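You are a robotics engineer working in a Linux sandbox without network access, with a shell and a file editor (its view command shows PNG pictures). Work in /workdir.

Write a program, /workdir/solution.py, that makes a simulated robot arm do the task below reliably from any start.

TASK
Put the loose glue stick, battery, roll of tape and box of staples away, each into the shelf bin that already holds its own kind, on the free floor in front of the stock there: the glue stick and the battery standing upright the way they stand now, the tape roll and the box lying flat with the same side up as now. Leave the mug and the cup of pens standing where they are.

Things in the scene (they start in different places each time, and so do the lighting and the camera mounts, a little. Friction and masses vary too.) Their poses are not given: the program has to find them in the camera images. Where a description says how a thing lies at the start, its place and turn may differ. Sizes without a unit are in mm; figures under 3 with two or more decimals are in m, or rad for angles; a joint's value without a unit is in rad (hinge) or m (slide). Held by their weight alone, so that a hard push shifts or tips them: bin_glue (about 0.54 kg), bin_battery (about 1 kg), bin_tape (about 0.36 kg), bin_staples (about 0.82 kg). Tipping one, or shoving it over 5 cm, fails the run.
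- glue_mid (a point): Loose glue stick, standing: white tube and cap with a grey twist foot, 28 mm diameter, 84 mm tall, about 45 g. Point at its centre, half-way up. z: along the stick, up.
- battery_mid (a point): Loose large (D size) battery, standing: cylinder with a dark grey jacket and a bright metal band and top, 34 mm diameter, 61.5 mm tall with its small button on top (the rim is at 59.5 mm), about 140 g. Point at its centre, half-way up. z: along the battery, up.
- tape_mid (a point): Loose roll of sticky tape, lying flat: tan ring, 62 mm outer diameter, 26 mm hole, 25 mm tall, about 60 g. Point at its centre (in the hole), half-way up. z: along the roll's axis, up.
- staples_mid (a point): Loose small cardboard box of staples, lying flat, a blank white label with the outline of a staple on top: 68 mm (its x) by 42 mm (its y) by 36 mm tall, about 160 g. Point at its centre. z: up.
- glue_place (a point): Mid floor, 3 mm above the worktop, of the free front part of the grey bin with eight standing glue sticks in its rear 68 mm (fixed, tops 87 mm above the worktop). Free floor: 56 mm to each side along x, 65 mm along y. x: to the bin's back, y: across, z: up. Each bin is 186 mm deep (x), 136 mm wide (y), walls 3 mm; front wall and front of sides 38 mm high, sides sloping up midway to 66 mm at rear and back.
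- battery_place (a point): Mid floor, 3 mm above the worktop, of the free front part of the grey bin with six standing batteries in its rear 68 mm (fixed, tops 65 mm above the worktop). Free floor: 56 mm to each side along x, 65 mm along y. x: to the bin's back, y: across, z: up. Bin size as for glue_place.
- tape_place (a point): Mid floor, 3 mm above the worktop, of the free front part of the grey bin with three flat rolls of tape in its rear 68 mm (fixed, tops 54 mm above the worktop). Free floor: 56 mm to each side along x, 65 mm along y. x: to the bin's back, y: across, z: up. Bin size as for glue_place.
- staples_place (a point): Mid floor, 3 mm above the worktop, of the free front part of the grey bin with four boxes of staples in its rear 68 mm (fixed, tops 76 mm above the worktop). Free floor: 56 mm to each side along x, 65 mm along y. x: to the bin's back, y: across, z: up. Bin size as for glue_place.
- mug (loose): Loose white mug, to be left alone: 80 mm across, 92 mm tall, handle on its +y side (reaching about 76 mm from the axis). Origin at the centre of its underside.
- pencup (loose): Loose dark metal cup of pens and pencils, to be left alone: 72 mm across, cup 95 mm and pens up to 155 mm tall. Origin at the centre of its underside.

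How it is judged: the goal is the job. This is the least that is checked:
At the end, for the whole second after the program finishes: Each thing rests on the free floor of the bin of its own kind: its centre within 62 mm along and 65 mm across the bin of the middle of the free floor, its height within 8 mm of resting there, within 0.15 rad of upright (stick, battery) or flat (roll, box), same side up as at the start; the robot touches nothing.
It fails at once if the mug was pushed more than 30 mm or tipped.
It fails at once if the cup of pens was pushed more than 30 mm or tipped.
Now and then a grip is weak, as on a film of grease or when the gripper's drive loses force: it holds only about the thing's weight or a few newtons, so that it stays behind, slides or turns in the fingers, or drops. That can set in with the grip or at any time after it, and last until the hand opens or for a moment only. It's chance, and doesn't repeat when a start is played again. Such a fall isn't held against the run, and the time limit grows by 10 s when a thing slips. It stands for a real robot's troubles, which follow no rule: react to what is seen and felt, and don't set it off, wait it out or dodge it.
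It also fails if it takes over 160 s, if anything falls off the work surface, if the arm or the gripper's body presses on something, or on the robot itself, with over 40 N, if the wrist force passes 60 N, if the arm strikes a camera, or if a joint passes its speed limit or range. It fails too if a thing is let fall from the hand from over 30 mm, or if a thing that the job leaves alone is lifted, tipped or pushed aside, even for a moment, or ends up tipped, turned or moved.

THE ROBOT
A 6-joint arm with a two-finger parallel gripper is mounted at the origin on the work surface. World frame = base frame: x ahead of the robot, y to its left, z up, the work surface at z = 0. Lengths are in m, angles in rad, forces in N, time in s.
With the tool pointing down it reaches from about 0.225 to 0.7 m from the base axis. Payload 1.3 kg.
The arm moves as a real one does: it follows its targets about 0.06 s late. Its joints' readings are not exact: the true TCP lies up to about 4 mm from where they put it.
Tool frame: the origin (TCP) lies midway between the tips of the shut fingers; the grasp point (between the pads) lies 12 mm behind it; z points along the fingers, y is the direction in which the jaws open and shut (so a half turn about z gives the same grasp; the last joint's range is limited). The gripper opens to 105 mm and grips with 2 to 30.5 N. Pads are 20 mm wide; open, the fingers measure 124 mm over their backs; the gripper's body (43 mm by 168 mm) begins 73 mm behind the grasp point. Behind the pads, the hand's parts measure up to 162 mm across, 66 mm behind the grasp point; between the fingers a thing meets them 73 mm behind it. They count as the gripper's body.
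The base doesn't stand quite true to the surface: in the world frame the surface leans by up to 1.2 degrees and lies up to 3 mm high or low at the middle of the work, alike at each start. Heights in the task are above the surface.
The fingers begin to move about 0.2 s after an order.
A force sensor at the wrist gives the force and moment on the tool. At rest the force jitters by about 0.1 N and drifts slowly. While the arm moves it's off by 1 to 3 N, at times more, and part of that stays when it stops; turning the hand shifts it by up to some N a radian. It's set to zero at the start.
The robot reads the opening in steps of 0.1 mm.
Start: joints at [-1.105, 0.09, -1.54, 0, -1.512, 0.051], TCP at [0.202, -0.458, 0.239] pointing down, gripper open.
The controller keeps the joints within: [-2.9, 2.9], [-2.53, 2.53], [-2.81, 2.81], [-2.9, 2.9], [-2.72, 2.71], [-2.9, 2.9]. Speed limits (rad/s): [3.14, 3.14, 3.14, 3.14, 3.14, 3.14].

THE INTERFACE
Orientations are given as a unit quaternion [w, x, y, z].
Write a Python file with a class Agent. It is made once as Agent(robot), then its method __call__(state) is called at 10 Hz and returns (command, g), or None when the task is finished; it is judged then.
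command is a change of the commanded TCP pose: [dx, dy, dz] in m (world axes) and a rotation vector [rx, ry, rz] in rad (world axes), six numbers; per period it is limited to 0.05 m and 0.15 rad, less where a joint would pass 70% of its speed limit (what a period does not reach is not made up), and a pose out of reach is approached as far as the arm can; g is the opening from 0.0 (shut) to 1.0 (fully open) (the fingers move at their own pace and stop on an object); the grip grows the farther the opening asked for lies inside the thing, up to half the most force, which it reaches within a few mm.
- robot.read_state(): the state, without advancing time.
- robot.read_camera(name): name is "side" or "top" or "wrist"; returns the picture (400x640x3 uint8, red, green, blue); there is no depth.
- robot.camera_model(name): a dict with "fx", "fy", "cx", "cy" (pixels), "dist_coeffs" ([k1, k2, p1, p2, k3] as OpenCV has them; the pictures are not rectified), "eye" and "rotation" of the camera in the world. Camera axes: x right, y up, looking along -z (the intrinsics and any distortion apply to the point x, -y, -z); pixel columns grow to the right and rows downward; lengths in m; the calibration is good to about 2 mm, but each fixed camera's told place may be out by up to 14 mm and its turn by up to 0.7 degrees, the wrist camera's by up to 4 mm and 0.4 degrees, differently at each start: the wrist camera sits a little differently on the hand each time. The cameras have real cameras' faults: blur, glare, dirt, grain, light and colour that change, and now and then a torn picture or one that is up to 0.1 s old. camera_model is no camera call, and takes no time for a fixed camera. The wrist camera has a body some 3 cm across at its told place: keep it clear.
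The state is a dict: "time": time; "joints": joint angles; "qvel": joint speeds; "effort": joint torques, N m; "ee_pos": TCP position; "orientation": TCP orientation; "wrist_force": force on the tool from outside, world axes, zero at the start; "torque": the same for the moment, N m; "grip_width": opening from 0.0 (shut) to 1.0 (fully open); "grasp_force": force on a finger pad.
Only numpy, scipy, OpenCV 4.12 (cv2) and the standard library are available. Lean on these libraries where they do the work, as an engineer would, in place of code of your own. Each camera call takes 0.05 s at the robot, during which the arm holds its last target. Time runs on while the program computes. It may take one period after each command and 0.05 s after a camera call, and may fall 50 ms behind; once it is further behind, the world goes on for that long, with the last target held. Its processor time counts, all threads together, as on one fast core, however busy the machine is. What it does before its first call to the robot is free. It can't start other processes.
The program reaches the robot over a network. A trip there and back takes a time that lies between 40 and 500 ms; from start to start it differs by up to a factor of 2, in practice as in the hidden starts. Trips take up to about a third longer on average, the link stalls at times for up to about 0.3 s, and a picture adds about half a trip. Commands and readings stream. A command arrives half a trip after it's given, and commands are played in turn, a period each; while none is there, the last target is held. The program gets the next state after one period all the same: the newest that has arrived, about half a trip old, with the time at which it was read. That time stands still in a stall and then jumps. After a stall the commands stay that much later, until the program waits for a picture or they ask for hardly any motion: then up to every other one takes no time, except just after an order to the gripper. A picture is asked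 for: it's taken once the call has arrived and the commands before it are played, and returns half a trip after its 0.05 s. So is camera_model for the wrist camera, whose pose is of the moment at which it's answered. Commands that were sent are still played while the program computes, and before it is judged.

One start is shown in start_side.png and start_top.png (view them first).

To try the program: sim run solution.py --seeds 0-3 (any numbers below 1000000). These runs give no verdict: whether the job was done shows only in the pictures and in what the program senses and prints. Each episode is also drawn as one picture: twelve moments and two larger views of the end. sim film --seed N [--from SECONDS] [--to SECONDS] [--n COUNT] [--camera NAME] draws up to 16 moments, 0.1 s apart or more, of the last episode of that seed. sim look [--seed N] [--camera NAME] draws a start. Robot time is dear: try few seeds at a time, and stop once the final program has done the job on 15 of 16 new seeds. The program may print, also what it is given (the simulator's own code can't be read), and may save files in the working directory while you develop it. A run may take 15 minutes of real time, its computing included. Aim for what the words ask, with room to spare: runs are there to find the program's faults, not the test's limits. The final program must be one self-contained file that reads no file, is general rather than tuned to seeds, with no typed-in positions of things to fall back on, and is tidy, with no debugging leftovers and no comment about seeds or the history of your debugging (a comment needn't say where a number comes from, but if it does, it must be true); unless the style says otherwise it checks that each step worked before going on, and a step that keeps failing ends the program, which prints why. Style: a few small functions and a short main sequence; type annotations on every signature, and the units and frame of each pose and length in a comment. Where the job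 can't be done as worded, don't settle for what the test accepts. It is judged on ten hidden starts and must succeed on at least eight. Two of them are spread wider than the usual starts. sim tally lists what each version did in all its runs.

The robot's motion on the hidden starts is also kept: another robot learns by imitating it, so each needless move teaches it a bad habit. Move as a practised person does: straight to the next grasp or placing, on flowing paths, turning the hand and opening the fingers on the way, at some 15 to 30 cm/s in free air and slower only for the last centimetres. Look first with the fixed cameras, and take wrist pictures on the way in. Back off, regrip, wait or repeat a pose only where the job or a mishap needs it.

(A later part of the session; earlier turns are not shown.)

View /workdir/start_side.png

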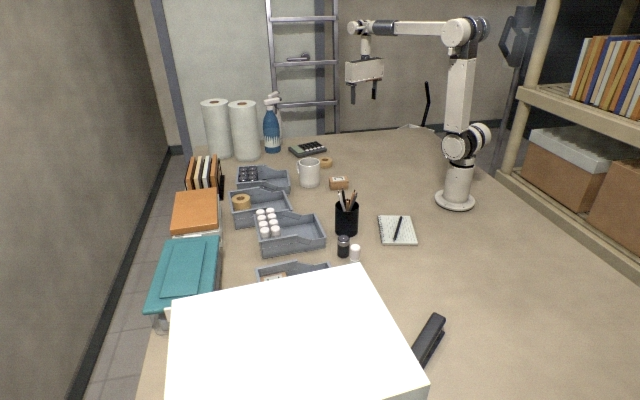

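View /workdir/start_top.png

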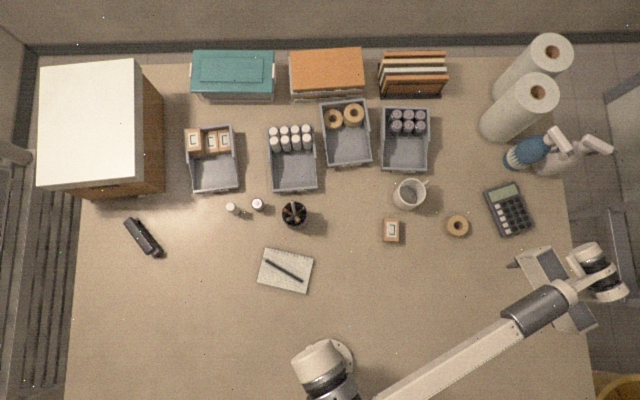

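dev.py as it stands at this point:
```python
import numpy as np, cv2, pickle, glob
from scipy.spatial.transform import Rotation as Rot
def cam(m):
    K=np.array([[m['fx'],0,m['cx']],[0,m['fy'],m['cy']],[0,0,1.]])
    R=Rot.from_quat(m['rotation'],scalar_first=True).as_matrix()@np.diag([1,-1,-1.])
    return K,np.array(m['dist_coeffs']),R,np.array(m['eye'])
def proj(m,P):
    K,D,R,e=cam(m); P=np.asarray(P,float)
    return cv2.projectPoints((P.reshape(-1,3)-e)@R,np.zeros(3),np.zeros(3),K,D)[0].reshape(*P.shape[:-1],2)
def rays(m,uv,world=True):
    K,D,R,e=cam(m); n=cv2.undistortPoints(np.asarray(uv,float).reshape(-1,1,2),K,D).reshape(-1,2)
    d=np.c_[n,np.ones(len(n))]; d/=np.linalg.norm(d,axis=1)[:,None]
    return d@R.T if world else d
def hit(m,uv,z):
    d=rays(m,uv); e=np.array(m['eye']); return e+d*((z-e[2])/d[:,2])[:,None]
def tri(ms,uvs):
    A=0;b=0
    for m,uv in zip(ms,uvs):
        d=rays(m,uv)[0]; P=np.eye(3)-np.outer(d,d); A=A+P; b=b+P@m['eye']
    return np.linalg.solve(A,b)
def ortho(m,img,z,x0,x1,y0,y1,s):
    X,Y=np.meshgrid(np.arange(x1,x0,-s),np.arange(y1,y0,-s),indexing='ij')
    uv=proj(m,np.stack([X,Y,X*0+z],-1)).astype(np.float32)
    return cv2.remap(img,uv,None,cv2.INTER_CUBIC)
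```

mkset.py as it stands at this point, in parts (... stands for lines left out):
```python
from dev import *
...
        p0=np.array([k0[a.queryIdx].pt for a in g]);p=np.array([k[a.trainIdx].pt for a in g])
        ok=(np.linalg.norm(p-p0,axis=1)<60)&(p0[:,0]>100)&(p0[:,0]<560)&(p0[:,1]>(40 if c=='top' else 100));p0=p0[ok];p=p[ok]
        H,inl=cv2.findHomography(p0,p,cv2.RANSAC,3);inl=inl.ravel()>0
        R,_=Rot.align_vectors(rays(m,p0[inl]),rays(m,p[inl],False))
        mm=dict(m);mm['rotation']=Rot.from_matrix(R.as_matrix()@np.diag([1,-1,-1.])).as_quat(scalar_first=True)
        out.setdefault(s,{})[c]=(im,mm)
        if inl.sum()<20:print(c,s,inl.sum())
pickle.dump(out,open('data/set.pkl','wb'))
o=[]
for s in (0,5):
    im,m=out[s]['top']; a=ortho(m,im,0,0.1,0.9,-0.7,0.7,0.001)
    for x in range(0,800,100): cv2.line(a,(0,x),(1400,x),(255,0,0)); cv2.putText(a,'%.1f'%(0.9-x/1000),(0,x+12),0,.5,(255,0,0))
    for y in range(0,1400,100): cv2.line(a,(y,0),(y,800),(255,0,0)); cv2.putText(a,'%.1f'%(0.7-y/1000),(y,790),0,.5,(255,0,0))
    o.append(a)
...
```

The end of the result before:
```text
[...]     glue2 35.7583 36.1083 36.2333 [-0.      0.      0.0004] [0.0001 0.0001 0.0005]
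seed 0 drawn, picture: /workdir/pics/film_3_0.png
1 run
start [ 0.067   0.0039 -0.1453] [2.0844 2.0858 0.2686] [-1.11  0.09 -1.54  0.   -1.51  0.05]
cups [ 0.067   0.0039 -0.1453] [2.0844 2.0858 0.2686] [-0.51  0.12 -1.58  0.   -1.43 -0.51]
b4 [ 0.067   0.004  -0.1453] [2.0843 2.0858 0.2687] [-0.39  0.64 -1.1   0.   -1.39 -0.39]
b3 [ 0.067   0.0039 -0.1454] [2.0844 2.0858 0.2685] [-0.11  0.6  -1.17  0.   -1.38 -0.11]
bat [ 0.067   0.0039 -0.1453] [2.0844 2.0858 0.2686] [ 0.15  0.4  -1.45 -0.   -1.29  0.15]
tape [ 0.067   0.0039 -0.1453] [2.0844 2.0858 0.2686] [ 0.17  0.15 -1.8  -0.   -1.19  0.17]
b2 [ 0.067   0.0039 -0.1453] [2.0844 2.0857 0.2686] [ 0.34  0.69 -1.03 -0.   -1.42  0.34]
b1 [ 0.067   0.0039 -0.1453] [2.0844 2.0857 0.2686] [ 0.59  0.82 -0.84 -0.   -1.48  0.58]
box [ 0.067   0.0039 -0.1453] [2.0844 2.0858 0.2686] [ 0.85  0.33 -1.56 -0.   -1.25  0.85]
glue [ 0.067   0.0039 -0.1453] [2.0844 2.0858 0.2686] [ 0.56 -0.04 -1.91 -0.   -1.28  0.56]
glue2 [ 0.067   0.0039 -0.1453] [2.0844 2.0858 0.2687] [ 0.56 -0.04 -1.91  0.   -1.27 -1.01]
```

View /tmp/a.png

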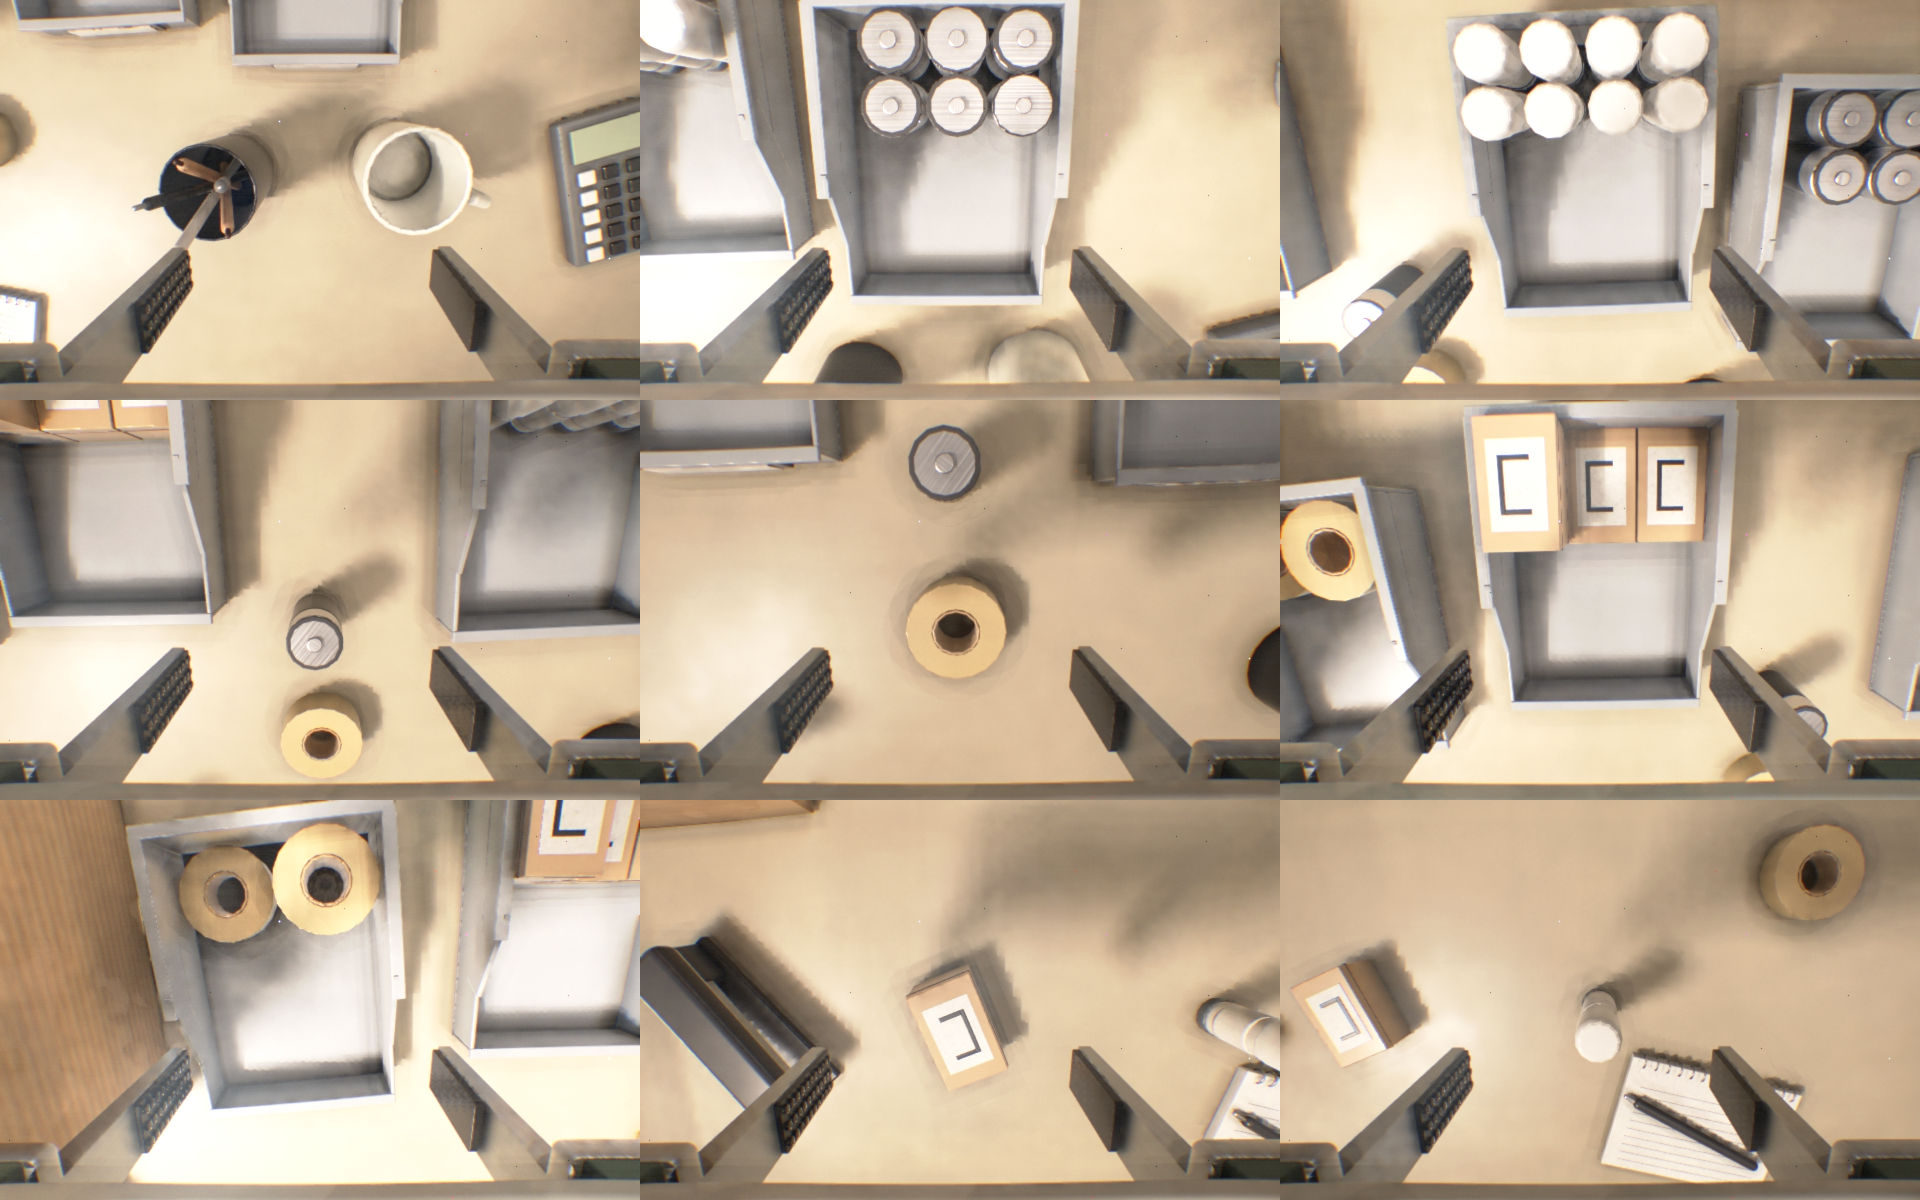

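```bash
cd /workdir; cat > t.py <<'E'
from dev import *
log,pics=pickle.load(open('data/probe2.pkl','rb'))
P={p[0]:p for p in pics}
o=[]
for t,z,c in [('b4',.0625,(.64,-.276)),('b3',.087,(.68,-.096)),('b2',.076,(.68,.2)),('b1',.054,(.64,.39)),('box',.036,(.384,.398)),('b4',.038,(.64,-.276))]:
    a=ortho(P[t][2],P[t][1],z,c[0]-.11,c[0]+.11,c[1]-.1,c[1]+.1,1/3000)[:660,:600]
    o.append(a)
cv2.imwrite('/tmp/a.png',np.vstack([np.hstack(o[:3]),np.hstack(o[3:])])[:,:,::-1])
cv2.imwrite('/tmp/b.png',np.vstack([cv2.resize(P['glue'][1][170:400,100:560],None,fx=4,fy=4,interpolation=cv2.INTER_CUBIC),
 cv2.resize(np.hstack([P['box'][1][170:290,510:640],P['b3'][1][230:350,40:200],P['bat'][1][170:290,230:400]]),None,fx=4,fy=4,interpolation=cv2.INTER_CUBIC)])[:,:,::-1])
_,im,m,st=P['glue']
print(hit(m,[(172,248),(186,250),(192,282),(433,248),(450,247),(430,282)],st['ee_pos'][2])-st['ee_pos'])
for st,p,g in log[20:60]: print(round(st['time'],2),st['ee_pos'].round(4),p.round(4),st['wrist_force'].round(1),round(st['grip_width'],3),g,st['grasp_force'])
E
python3 t.py
```

View /tmp/a.png

View /tmp/b.png

```text
[[ 0.00683359  0.06154674  0.        ]
 [ 0.00592872  0.05529122  0.        ]
 [-0.00973469  0.05417507  0.        ]
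 [ 0.00682543 -0.05396778  0.        ]
 [ 0.00723144 -0.06157844  0.        ]
 [-0.00976274 -0.05405815  0.        ]]
2.31 [ 0.2699 -0.3525  0.2403] [ 0.27  -0.35   0.226] [-0.6  0.3  0.3] 0.02 0.02 0.0
2.42 [ 0.2703 -0.3508  0.2394] [ 0.27   -0.35    0.2122] [-0.6 -0.2  0.1] 0.02 0.02 0.0
2.51 [ 0.2701 -0.3505  0.2363] [ 0.27   -0.35    0.1945] [-0.9 -0.6  0.2] 0.02 0.02 0.0
2.61 [ 0.2701 -0.3505  0.2284] [ 0.27  -0.35   0.174] [-0.7 -0.4  0.3] 0.02 0.02 0.0
2.72 [ 0.27   -0.3504  0.2145] [ 0.27   -0.35    0.1515] [-0.4  0.8 -0.3] 0.02 0.02 0.0
2.81 [ 0.27   -0.3503  0.1984] [ 0.27   -0.35    0.1281] [-0.5 -0.2 -0. ] 0.02 0.02 0.0
2.92 [ 0.27   -0.3504  0.1762] [ 0.27   -0.35    0.1047] [ 0.1 -0.   0. ] 0.02 0.02 0.0
3.01 [ 0.27   -0.3504  0.1556] [ 0.27   -0.35    0.0822] [-1.8 -1.2  0.3] 0.02 0.02 0.0
3.09 [ 0.2701 -0.3504  0.1362] [ 0.27   -0.35    0.0616] [-0.6  1.   0.4] 0.02 0.02 0.0
3.21 [ 0.2701 -0.3504  0.1088] [ 0.27  -0.35   0.044] [-1.  -0.8 -0. ] 0.02 0.02 0.0
3.32 [ 0.27   -0.3504  0.0844] [ 0.27   -0.35    0.0302] [-0.  -1.3 -0.1] 0.02 0.02 0.0
3.39 [ 0.2701 -0.3504  0.0688] [ 0.27   -0.35    0.0212] [-1.2 -0.6  0.1] 0.02 0.02 0.0
3.52 [ 0.2699 -0.3503  0.0463] [ 0.27  -0.35   0.018] [-0.3  0.2 -0.9] 0.02 0.02 0.0
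3.61 [ 0.2699 -0.3503  0.0335] [ 0.27  -0.35   0.018] [-0.8  0.  -1.5] 0.02 0.02 0.0
3.7 [ 0.2699 -0.3502  0.0243] [ 0.27  -0.35   0.018] [-0.6 -0.5 -0.3] 0.02 0.02 0.0
3.81 [ 0.2698 -0.3501  0.0193] [ 0.27  -0.35   0.018] [-0.5 -0.4 -0.5] 0.02 0.02 0.0
3.91 [ 0.2699 -0.3501  0.0187] [ 0.27   -0.35    0.0172] [-0.6 -0.2 -0. ] 0.02 0.02 0.0
4.01 [ 0.2699 -0.3501  0.0187] [ 0.27   -0.35    0.0164] [-0.7 -0.1  0.1] 0.02 0.02 0.0
4.12 [ 0.27   -0.35    0.0185] [ 0.27   -0.35    0.0156] [-0.6 -0.3  0.1] 0.02 0.02 0.0
4.21 [ 0.2701 -0.3501  0.0178] [ 0.27   -0.35    0.0148] [-0.5 -0.1  0.1] 0.02 0.02 0.0
4.31 [ 0.2702 -0.3502  0.017 ] [ 0.27  -0.35   0.014] [-0.5 -0.1 -0.3] 0.02 0.02 0.0
4.41 [ 0.2703 -0.3504  0.0163] [ 0.27   -0.35    0.0132] [-0.9  0.  -0.2] 0.02 0.02 0.0
4.51 [ 0.2703 -0.3503  0.0154] [ 0.27   -0.35    0.0124] [-0.6 -0.3 -0. ] 0.02 0.02 0.0
4.61 [ 0.2701 -0.3501  0.0145] [ 0.27   -0.35    0.0116] [-0.8 -0.1  0.1] 0.02 0.02 0.0
4.71 [ 0.2701 -0.3501  0.0136] [ 0.27   -0.35    0.0108] [-0.8 -0.2  0.2] 0.02 0.02 0.0
4.82 [ 0.2701 -0.35    0.0127] [ 0.27 -0.35  0.01] [-0.7 -0.2 -0.1] 0.02 0.02 0.0
4.91 [ 0.27  -0.35   0.012] [ 0.27   -0.35    0.0092] [-0.5 -0.2 -0.1] 0.02 0.02 0.0
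5.02 [ 0.27   -0.35    0.0111] [ 0.27   -0.35    0.0084] [-0.7 -0.2 -0.1] 0.02 0.02 0.0
5.12 [ 0.27   -0.35    0.0103] [ 0.27   -0.35    0.0076] [-0.9 -0.2 -0. ] 0.02 0.02 0.0
5.21 [ 0.27   -0.35    0.0096] [ 0.27   -0.35    0.0068] [-0.8 -0.5  0.1] 0.02 0.02 0.0
5.31 [ 0.27   -0.35    0.0087] [ 0.27  -0.35   0.006] [-0.5 -0.3 -0.2] 0.02 0.02 0.0
5.38 [ 0.27   -0.35    0.0082] [ 0.27   -0.35    0.0052] [-0.7  0.   0.1] 0.02 0.02 0.0
5.5 [ 0.27   -0.35    0.0072] [ 0.27   -0.35    0.0044] [-0.8 -0.3 -0. ] 0.02 0.02 0.0
5.61 [ 0.27   -0.35    0.0063] [ 0.27   -0.35    0.0036] [-0.7 -0.   0.1] 0.02 0.02 0.0
5.72 [ 0.27   -0.35    0.0055] [ 0.27   -0.35    0.0028] [-0.5 -0.4 -0. ] 0.02 0.02 0.0
5.82 [ 0.27   -0.35    0.0049] [ 0.27  -0.35   0.007] [-1.4  1.4  4.9] 0.02 0.02 2.7779446996282786
5.92 [ 0.27   -0.35    0.0048] [ 0.27   -0.35    0.0164] [-2.8  3.2  8.5] 0.02 0.02 4.24231929006055
6.01 [ 0.27   -0.35    0.0048] [ 0.27   -0.35    0.0258] [-3.7  4.2 11.1] 0.02 0.02 5.5562328315318155
6.11 [ 0.2694 -0.3493  0.005 ] [ 0.27 -0.35  0.03] [-0.3 -0.3 -0.3] 0.02 0.02 2.509859850619023e-05
6.19 [ 0.2675 -0.3471  0.0093] [ 0.27   -0.35    0.0355] [-1.  -0.4 -0.5] 0.02 1.0 0.0
```

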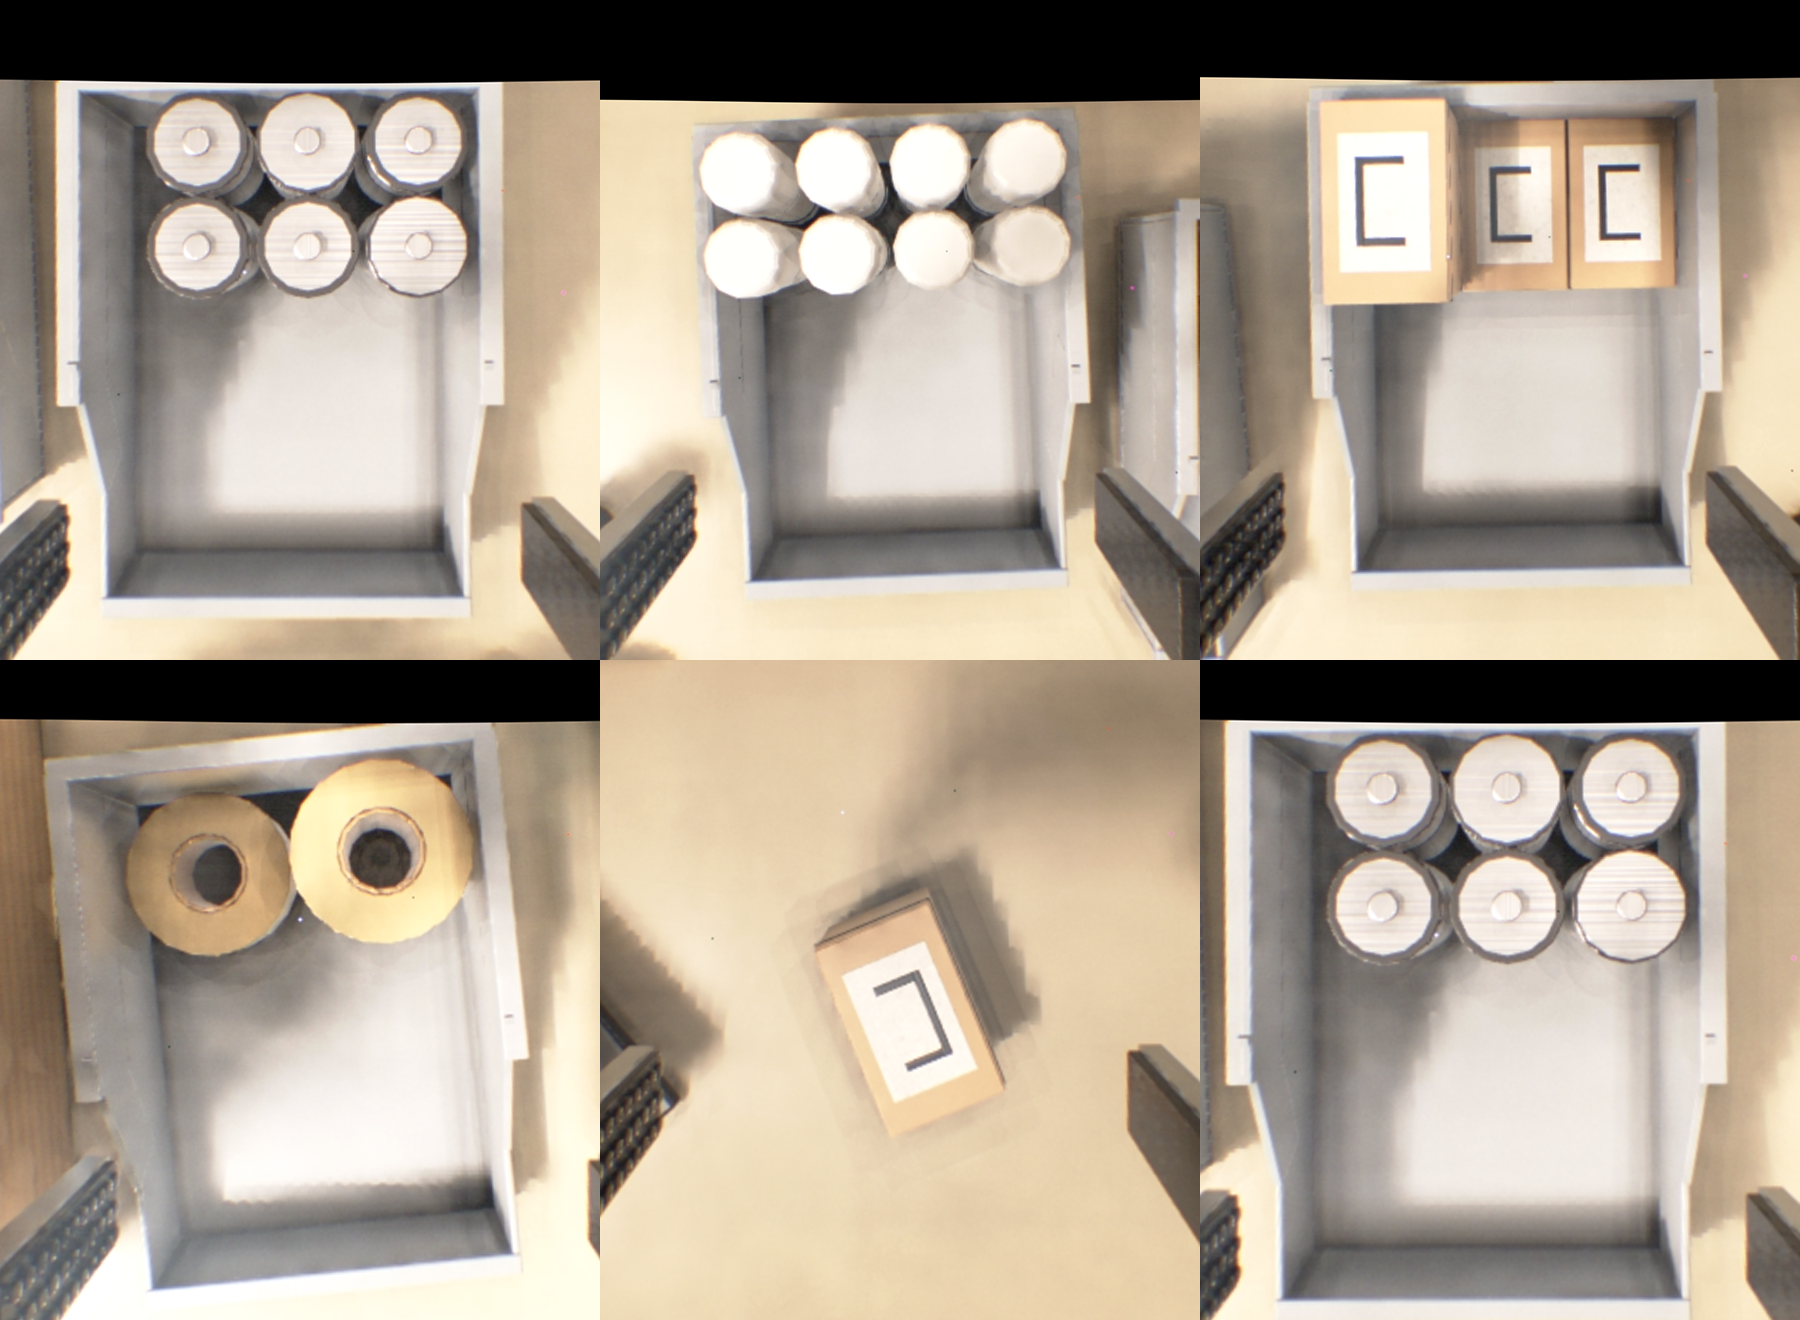

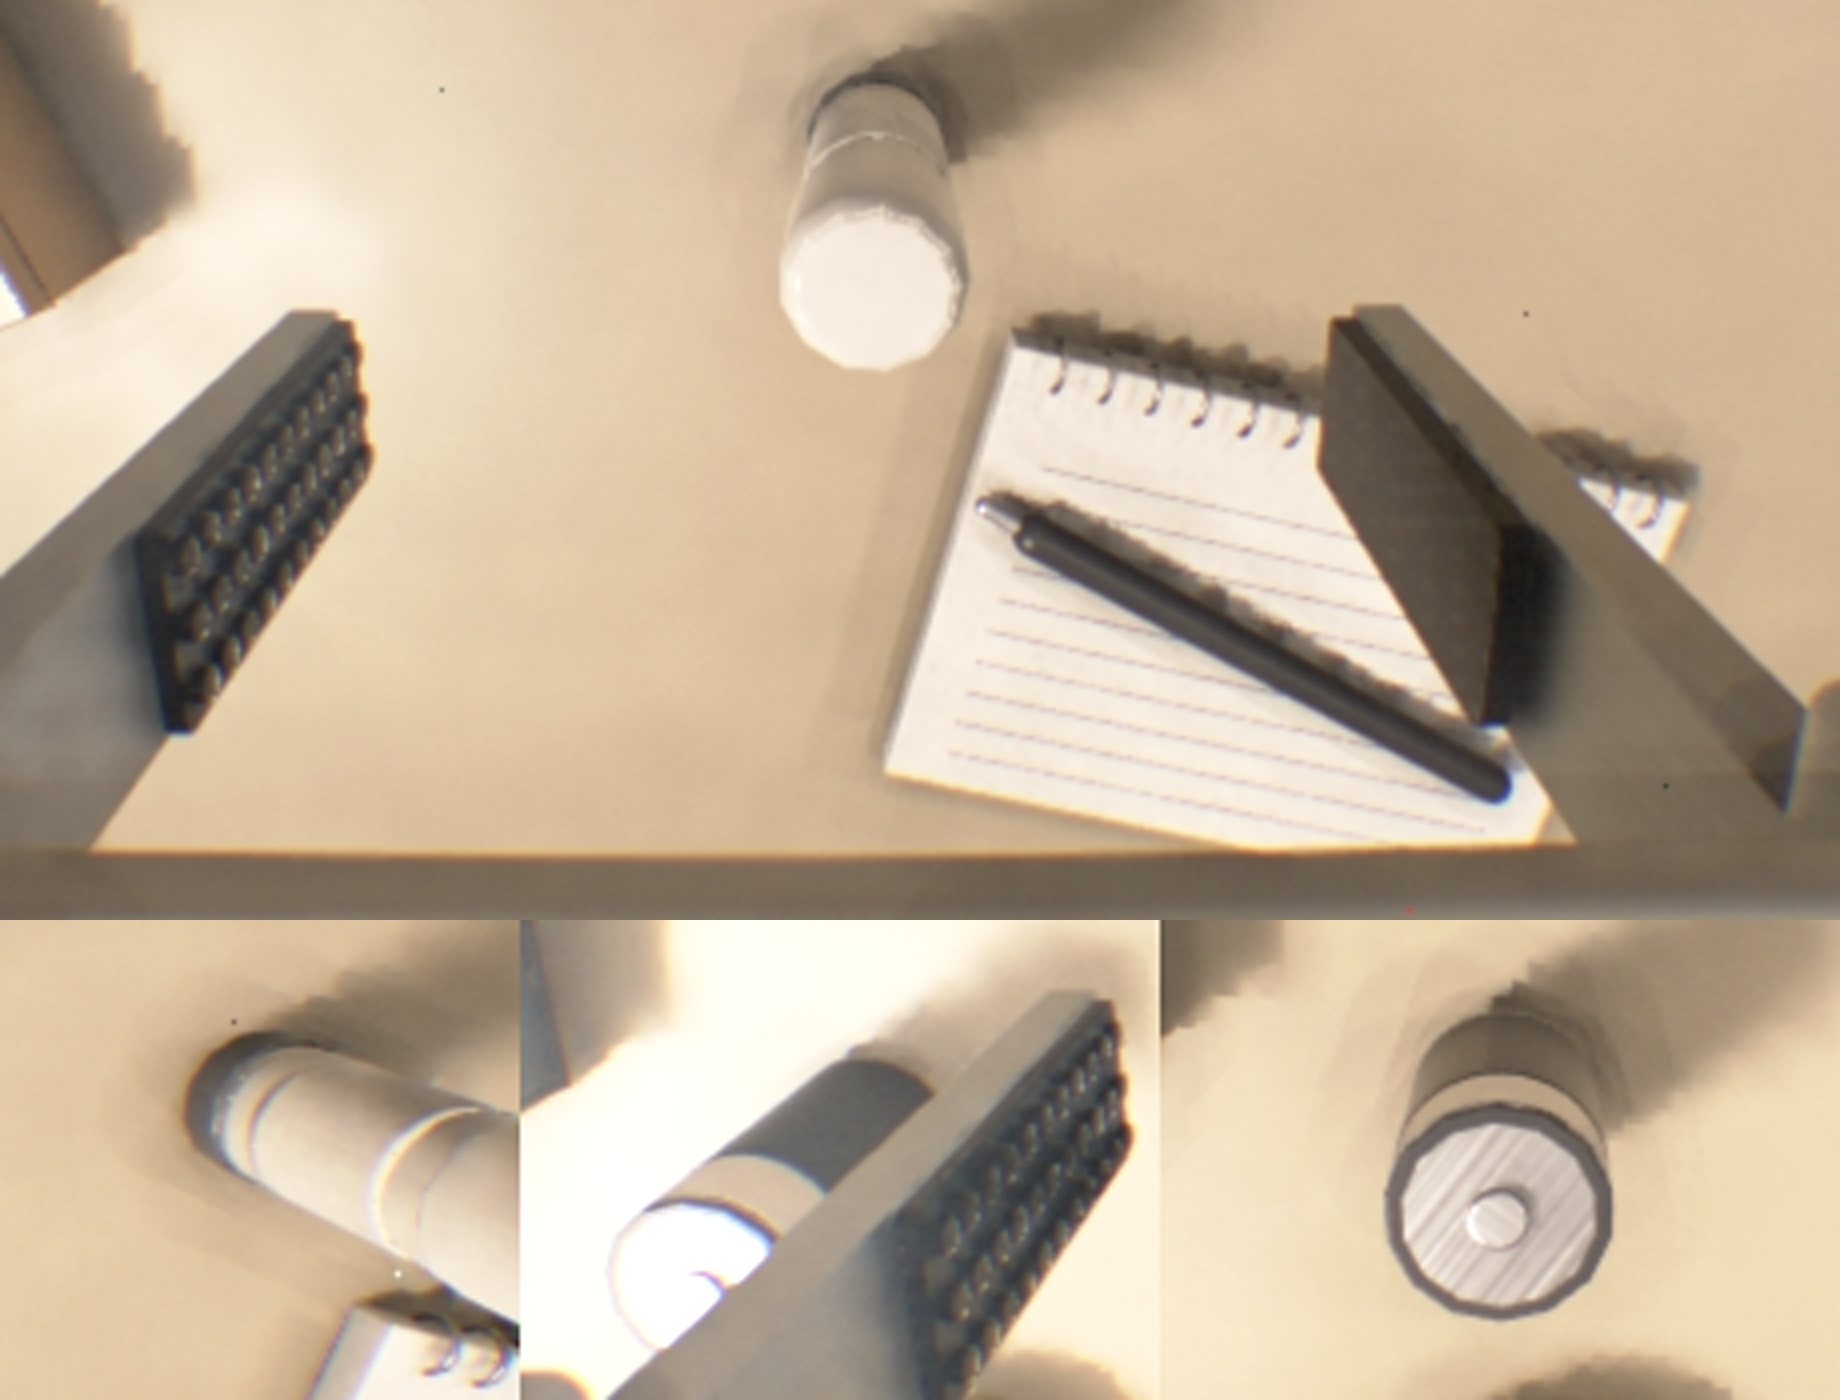

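```bash
cd /workdir; cat > vis.py <<'E'
"""Put the glue stick, battery, tape roll and staple box away in the bins of their kind.

Things are found by drawing their known shapes as a camera would see them and matching the
drawing's edges to the picture: first with the top camera, then close up with the wrist camera.

Lengths are in m, angles in rad, forces in N and times in s. Positions and rotations are in the
world (robot base) frame unless a comment names another; a yaw is a turn about world z.
"""
from collections.abc import Callable, Generator, Iterable, Sequence
from dataclasses import dataclass, replace
from itertools import product
from typing import Any

import cv2
import numpy as np
from scipy.ndimage import convolve1d
from scipy.optimize import linear_sum_assignment
from scipy.spatial.transform import Rotation, Slerp

cv2.setNumThreads(1)

Array = np.ndarray
Colour = tuple[int, int, int]  # red, green, blue

# ---------------------------------------------------------------- shapes

WORKTOP, WHITE, DARK, METAL = (165, 155, 135), (235, 233, 228), (65, 65, 68), (150, 150, 152)
GREY, TAN, CARD, BLACK = (145, 148, 155), (205, 175, 120), (200, 160, 120), (25, 25, 27)


@dataclass(frozen=True)
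class Prism:
    """A convex solid in a thing's own frame (origin in the middle of its underside, z up)."""
    outline: Array  # corners (x, y), m
    low: float  # m
    high: float  # m
    colour: Colour


def disc(radius: float, low: float, high: float, colour: Colour) -> Prism:
    """A cylinder about the thing's z axis; sizes in m."""
    angles = np.linspace(0, 2 * np.pi, 20, endpoint=False)
    return Prism(radius * np.c_[np.cos(angles), np.sin(angles)], low, high, colour)


def block(xs: Sequence[float], ys: Sequence[float], low: float, high: float, colour: Colour) -> Prism:
    """A box between two x and two y values; m, in the thing's frame."""
    return Prism(np.array(list(product(xs, ys)))[[0, 1, 3, 2]], low, high, colour)


def stock(kind: str, places: Iterable[tuple[float, float, float]]) -> list[Prism]:
    """Copies of a thing at the given places; m, in the bin's frame."""
    return [Prism(p.outline + (x, y), p.low + z, p.high + z, p.colour)
            for x, y, z in places for p in SHAPES[kind]]


def empty_bin() -> list[Prism]:
    """Floor, walls and lips; m, origin on the worktop under the middle of the free floor."""
    across = (-0.068, 0.068)
    parts = [block((-0.059, 0.127), across, 0, 0.003, (120, 122, 128)),
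             block((-0.059, -0.056), across, 0, 0.038, GREY),
             block((-0.062, -0.056), across, 0.038, 0.038, GREY),
             block((0.124, 0.127), across, 0, 0.066, GREY),
             block((0.124, 0.131), across, 0.066, 0.066, GREY)]
    for side in (-1, 1):
        wall = (side * 0.065, side * 0.068)
        parts += [block((front, 0.127), wall, low, high, GREY) for front, low, high in
                  ((-0.059, 0, 0.038), (-0.008, 0.038, 0.053), (0.012, 0.053, 0.066))]
        parts.append(block((0.022, 0.131), (side * 0.065, side * 0.073), 0.066, 0.066, GREY))
    return parts


SHAPES = {  # m, each in its own frame
    "glue": [disc(0.014, 0, 0.01, (110, 110, 112)), disc(0.014, 0.01, 0.084, WHITE)],
    "battery": [disc(0.017, 0, 0.042, DARK), disc(0.017, 0.042, 0.056, (180, 175, 165)),
                disc(0.017, 0.056, 0.06, DARK), disc(0.0147, 0.06, 0.06, METAL)],
    "tape": [disc(0.031, 0, 0.025, TAN), disc(0.013, 0.025, 0.025, (85, 72, 58))],
    "staples": [block((-0.034, 0.034), (-0.021, 0.021), 0, 0.036, CARD),
                block((-0.0235, 0.0235), (-0.015, 0.015), 0.036, 0.036, WHITE),
                block((-0.015, 0.015), (-0.007, 0.009), 0.036, 0.036, DARK),
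                block((-0.0125, 0.0125), (-0.009, 0.0065), 0.036, 0.036, WHITE)],
    "mug": [disc(0.04, 0, 0.092, (215, 215, 205)), disc(0.036, 0.092, 0.092, (150, 148, 140))],
    "pencup": [disc(0.036, 0, 0.095, BLACK)],
}
STOCK = {  # where the stock stands; m, bin frame
    "glue": list(product((0.08, 0.109), (-0.048, -0.016, 0.016, 0.048), [0.003])),
    "battery": list(product((0.073, 0.107), (-0.046, -0.009, 0.028), [0.003])),
    "tape": [(0.092, 0.032, 0.003), (0.092, -0.032, 0.003), (0.092, -0.032, 0.028)],
    "staples": [(0.09, y, 0.003) for y in (-0.043, 0, 0.043)] + [(0.09, 0.043, 0.039)],
}
KINDS = tuple(STOCK)
SHAPES |= {f"bin_{kind}": empty_bin() + stock(kind, STOCK[kind]) for kind in KINDS}
SHAPES["bin"] = empty_bin()


@dataclass(frozen=True)
class Thing:
    """A shape at a pose, and how well it matched a picture (0 to 1)."""
    name: str
    pos: Array  # origin of its own frame; m, world
    rot: Rotation  # own frame to world
    score: float = 0.0

    def corners(self) -> Array:
        """All its corners; m, world."""
        own = [np.c_[p.outline, np.full(len(p.outline), z)]
               for p in SHAPES[self.name] for z in (p.low, p.high)]
        return self.pos + self.rot.apply(np.vstack(own))


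def turn(yaw: float) -> Rotation:
    return Rotation.from_euler("z", yaw)


def on_worktop(xy: Sequence[float]) -> Array:
    """The point of the worktop at xy; m, world. Its lean was measured by touch."""
    return np.array([xy[0], xy[1], 0.0037 - 0.004 * xy[0] - 0.007 * xy[1]])


# ---------------------------------------------------------------- seeing

@dataclass(frozen=True)
class View:
    """A picture with the camera that took it."""
    image: Array
    lens: dict[str, Any]
    eye: Array  # m, world
    rot: Rotation  # camera axes to world
    cell: float  # size of a cell of the plan views made from it, m
    clear: Array  # per pixel: 1 where the hand does not hide the scene

    def pixels(self, points: Array) -> Array:
        """Columns and rows of points given in m, world."""
        local = self.rot.inv().apply(points - self.eye) * (1, -1, -1)
        return cv2.projectPoints(local, np.zeros(3), np.zeros(3), self.matrix(), self.lens["dist_coeffs"])[0][:, 0]

    def matrix(self) -> Array:
        lens = self.lens
        return np.array([[lens["fx"], 0, lens["cx"]], [0, lens["fy"], lens["cy"]], [0, 0, 1]])

    def plan(self, centre: Array, half: int) -> tuple[Array, Array]:
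        """The picture laid on the level plane through centre (m, world), and where it is valid.

        It reaches half cells to each side; columns run along world x and rows along world y.
        """
        corner = centre - self.eye - (half * self.cell, half * self.cell, 0)
        rays = np.c_[(self.cell, 0, 0), (0, self.cell, 0), corner]
        to_camera = np.diag([1, -1, -1]) @ self.rot.inv().as_matrix() @ rays
        maps = cv2.initUndistortRectifyMap(self.matrix(), self.lens["dist_coeffs"], np.linalg.inv(to_camera),
                                           np.eye(3), (2 * half + 1,) * 2, cv2.CV_32FC1)
        return (cv2.remap(self.image, *maps, cv2.INTER_LINEAR, borderMode=cv2.BORDER_REPLICATE),
                cv2.remap(self.clear, *maps, cv2.INTER_NEAREST))


def despeckle(image: Array) -> Array:
    """Replace stuck pixels by the median of their neighbours."""
    median = cv2.medianBlur(image, 3)
    return np.where(cv2.absdiff(image, median) > 40, median, image)


def draw(thing: Thing, view: View, centre: Array, half: int) -> Array:
    """How the thing alone on the worktop would look in view.plan(centre, half)."""
    fine = 3  # drawn finer, then shrunk
    size = 2 * half + 1
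    canvas = np.full((size * fine, size * fine, 3), WORKTOP, np.uint8)
    matrix, origin = thing.rot.as_matrix(), thing.pos - view.eye
    eye_height = -origin @ matrix[:, 2]  # m, thing's frame

    def section(prism: Prism, z: float) -> Array:
        rays = prism.outline @ matrix[:, :2].T + origin + z * matrix[:, 2]
        xy = (view.eye - centre)[:2] + rays[:, :2] * (centre[2] - view.eye[2]) / rays[:, 2:]
        return np.rint((xy / view.cell + half) * fine + fine // 2).astype(np.int32)

    parts = SHAPES[thing.name]
    levels = sorted({z for p in parts for z in (p.low, p.high)})
    for low, high in sorted(zip(levels, levels[1:]), key=lambda zs: -abs(np.mean(zs) - eye_height)):
        for p in parts:
            if p.low <= low and high <= p.high:
                hull = cv2.convexHull(np.vstack([section(p, low), section(p, high)]))
                cv2.fillConvexPoly(canvas, hull, [P['side'] * c for c in p.colour])
        for p in parts:
            if p.high == high < eye_height:
                cv2.fillConvexPoly(canvas, section(p, high), p.colour)
    return cv2.resize(canvas, (size, size), interpolation=cv2.INTER_AREA)

P=dict(side=.68,eps=.04,cw=2.,uw=1.,sig=.8,tsig=.9,dil=7,floor=.2)
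def edges(image: Array) -> Array:
    """Six contrast-levelled channels: brightness and warmth gradients, and unsigned edge direction."""
    red, green, blue = cv2.split(np.log(cv2.GaussianBlur(image.astype(np.float32), (0, 0), P['sig']) + 25))
    tones = cv2.merge([(red + green + blue) / 3, P['cw'] * (red - blue)])
    dx, dy = (cv2.Sobel(tones, -1, *order, scale=1 / 8) for order in ((1, 0), (0, 1)))
    strength = np.sqrt((dx**2 + dy**2).sum(2, keepdims=True) + P['eps']**2)
    dx, dy = dx / strength, dy / strength
    return np.dstack([dx, dy, P['uw']*(dx**2 - dy**2).sum(2), P['uw']*2 * (dx * dy).sum(2)])


def match(view: View, guesses: Sequence[Thing], reach: float, count: int = 1) -> list[Thing]:
    """Slide each guess up to reach (m) along world x and y; its count best fits, best of all first."""
    first = guesses[0]
    corners = first.corners()
    centre = np.r_[first.pos[:2], corners[:, 2].max()]
    rays = corners - view.eye
    spread = view.eye + rays * (centre[2] - view.eye[2]) / rays[:, 2:] - centre
    half, slide = int(np.linalg.norm(spread, axis=1).max() / view.cell) + 5, round(reach / view.cell)
    plan, valid = view.plan(centre, half + slide)
    seen = edges(plan) * valid[..., None]
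    seen_energy = (seen**2).sum(2)
    fits = []
    for guess in guesses:
        drawing = draw(guess, view, centre, half)
        area = cv2.dilate((drawing != WORKTOP).any(2).astype(np.float32), np.ones((P['dil'],)*2))
        model = edges(cv2.GaussianBlur(drawing, (0, 0), P['tsig']))
        overlap = sum(cv2.matchTemplate(a, b, cv2.TM_CCORR) for a, b in zip(cv2.split(seen), cv2.split(model)))
        total = (model**2).sum()
        shown = cv2.matchTemplate(valid.astype(np.float32), (model**2).sum(2), cv2.TM_CCORR).clip(0.4 * total)
        scores = overlap / np.sqrt(shown * (cv2.matchTemplate(seen_energy, area, cv2.TM_CCORR) + P['floor'] * shown))
        for _ in range(count):
            _, score, _, cell = cv2.minMaxLoc(scores)
            shift = (np.array(cell) - slide) * view.cell
            fits.append(replace(guess, pos=guess.pos + np.r_[shift, 0], score=score))
            cv2.circle(scores, cell, round(0.03 / view.cell), 0, -1)
    return sorted(fits, key=lambda fit: -fit.score)


def turned(thing: Thing, yaws: Iterable[float]) -> list[Thing]:
    return [replace(thing, rot=turn(yaw) * thing.rot) for yaw in yaws]


def scan(view, name, xs, yaws):
    fits = []
    for xy in product(xs, np.linspace(-0.42, 0.42, 6)):
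        fits += match(view, turned(Thing(name, on_worktop(xy), turn(0)), yaws), 0.088, 2)
    return sorted(fits, key=lambda fit: -fit.score)

def gap(a,b):
    hull=cv2.convexHull(b.corners()[:, :2].astype(np.float32))
    return -cv2.pointPolygonTest(hull, tuple(a.pos[:2]), True)

def survey(view):
    coarse=replace(view,cell=.003)
    bins=[]
    for fit in scan(coarse,'bin',[.61],np.linspace(-.24,.24,5)):
        if all(abs(fit.pos[1]-b.pos[1])>.125 for b in bins): bins.append(fit)
    dbg={'bin':(bins[3].score,bins[4].score if len(bins)>4 else 0)}
    bins=bins[:4]
    tab=[[match(view,turned(replace(b,name='bin_'+k),(-.04,.04)),.01)[0] for b in bins] for k in KINDS]
    S=np.array([[f.score for f in r] for r in tab])
    r,c=linear_sum_assignment(S,maximize=True)
    from itertools import permutations
    t=sorted([S[range(4),p].sum() for p in permutations(range(4))]); dbg['kind']=(t[-1]-t[-2],0)
    scene={tab[i][j].name:tab[i][j] for i,j in zip(r,c)}
    for n in ('pencup','tape','mug','staples','battery','glue'):
        fits=scan(view,n,(.35,.52),np.arange(12)*np.pi/12 if n=='staples' else [0])
        it=(f for f in fits if all(gap(f,o)>.015 for o in scene.values()))
        f=next(it); g=next(g for g in it if gap(g,f)>.03); scene[n]=f
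        dbg[n]=(f.score,g.score)
    return scene,dbg
E
cat > ev.py <<'E'
import sys,pickle,time,importlib
from multiprocessing import Pool
from vis import *
import vis
D=pickle.load(open('data/set.pkl','rb'))
def mk(s,c='top'):
    im,m=D[s][c]
    return View(despeckle(im),m,m['eye'],Rotation.from_quat(m['rotation'],scalar_first=True),.002,np.ones(im.shape[:2],np.uint8))
def one(s):
    t=time.process_time();r=survey(mk(s));return (*r,time.process_time()-t)
COL=dict(glue=(255,0,255),battery=(0,0,255),tape=(0,170,0),staples=(255,0,0),mug=(0,200,200),pencup=(255,255,0))
def show(s,scene):
    v=mk(s);im=v.image.copy()
    for n,t in scene.items():
        px=v.pixels(t.corners());c=px.mean(0);px=px+(px-c)/np.linalg.norm(px-c,axis=1)[:,None]*3
        cv2.polylines(im,[cv2.convexHull(np.rint(px).astype(np.int32))],True,COL[n.replace('bin_','')])
    im=im[80:305,120:540].copy();cv2.putText(im,str(s),(3,220),0,.6,(255,0,0),2);return im
if __name__=='__main__':
    R=Pool(4).map(one,range(120));pickle.dump(R,open('data/res.pkl','wb'))
    print(np.mean([r[2] for r in R]))
    for k in R[0][1]:
        a=np.array([r[1][k] for r in R]);o=np.argsort(a[:,0]-a[:,1])[:8]
        print(k,np.percentile(a[:,0],[0,10,50]).round(2),np.percentile(a[:,1],[50,90,100]).round(2),[(int(i),*a[i].round(2).tolist()) for i in o])
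    for k in range(5):
        im=[show(s,R[s][0]) for s in range(k*24,k*24+24)]
        cv2.imwrite(f'/tmp/m{k}.png',np.vstack([np.hstack(im[i*4:i*4+4]) for i in range(6)])[:,:,::-1])
E
export OPENBLAS_NUM_THREADS=1; time python3 ev.py
```

View /tmp/m0.png

```text
1.4520465838583334
bin [0.21 0.3  0.38] [0.15 0.21 0.28] [(48, 0.25, 0.2), (27, 0.21, 0.15), (72, 0.32, 0.25), (10, 0.36, 0.28), (116, 0.29, 0.19), (41, 0.27, 0.16), (2, 0.26, 0.14), (87, 0.34, 0.21)]
kind [0.18 0.31 0.42] [0. 0. 0.] [(75, 0.18, 0.0), (3, 0.2, 0.0), (27, 0.23, 0.0), (51, 0.23, 0.0), (41, 0.24, 0.0), (87, 0.27, 0.0), (20, 0.28, 0.0), (35, 0.29, 0.0)]
pencup [0.34 0.41 0.46] [0.36 0.43 0.47] [(51, 0.43, 0.43), (57, 0.46, 0.46), (95, 0.46, 0.45), (65, 0.4, 0.4), (97, 0.45, 0.44), (38, 0.43, 0.42), (91, 0.43, 0.42), (82, 0.46, 0.45)]
tape [0.31 0.7  0.73] [0.3  0.32 0.38] [(47, 0.31, 0.26), (56, 0.45, 0.34), (98, 0.53, 0.3), (9, 0.58, 0.31), (11, 0.59, 0.3), (18, 0.62, 0.32), (38, 0.65, 0.32), (106, 0.7, 0.34)]
mug [0.17 0.44 0.56] [0.18 0.2  0.35] [(8, 0.17, 0.16), (64, 0.28, 0.23), (3, 0.24, 0.17), (38, 0.31, 0.2), (97, 0.29, 0.17), (82, 0.32, 0.18), (92, 0.32, 0.16), (56, 0.39, 0.21)]
staples [0.26 0.63 0.69] [0.3  0.34 0.38] [(47, 0.26, 0.23), (11, 0.44, 0.28), (24, 0.61, 0.38), (22, 0.62, 0.37), (71, 0.64, 0.37), (56, 0.6, 0.32), (117, 0.62, 0.34), (49, 0.64, 0.36)]
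battery [0.54 0.6  0.7 ] [0.46 0.55 0.62] [(0, 0.59, 0.59), (111, 0.54, 0.49), (41, 0.62, 0.56), (17, 0.65, 0.58), (96, 0.61, 0.54), (60, 0.65, 0.57), (40, 0.59, 0.52), (1, 0.63, 0.56)]
glue [0.4  0.53 0.63] [0.39 0.42 0.49] [(0, 0.4, 0.39), (53, 0.42, 0.4), (32, 0.43, 0.4), (28, 0.51, 0.48), (15, 0.45, 0.41), (65, 0.48, 0.42), (98, 0.48, 0.42), (85, 0.59, 0.49)]

real	0m47.859s
user	2m53.465s
sys	0m2.116s
```

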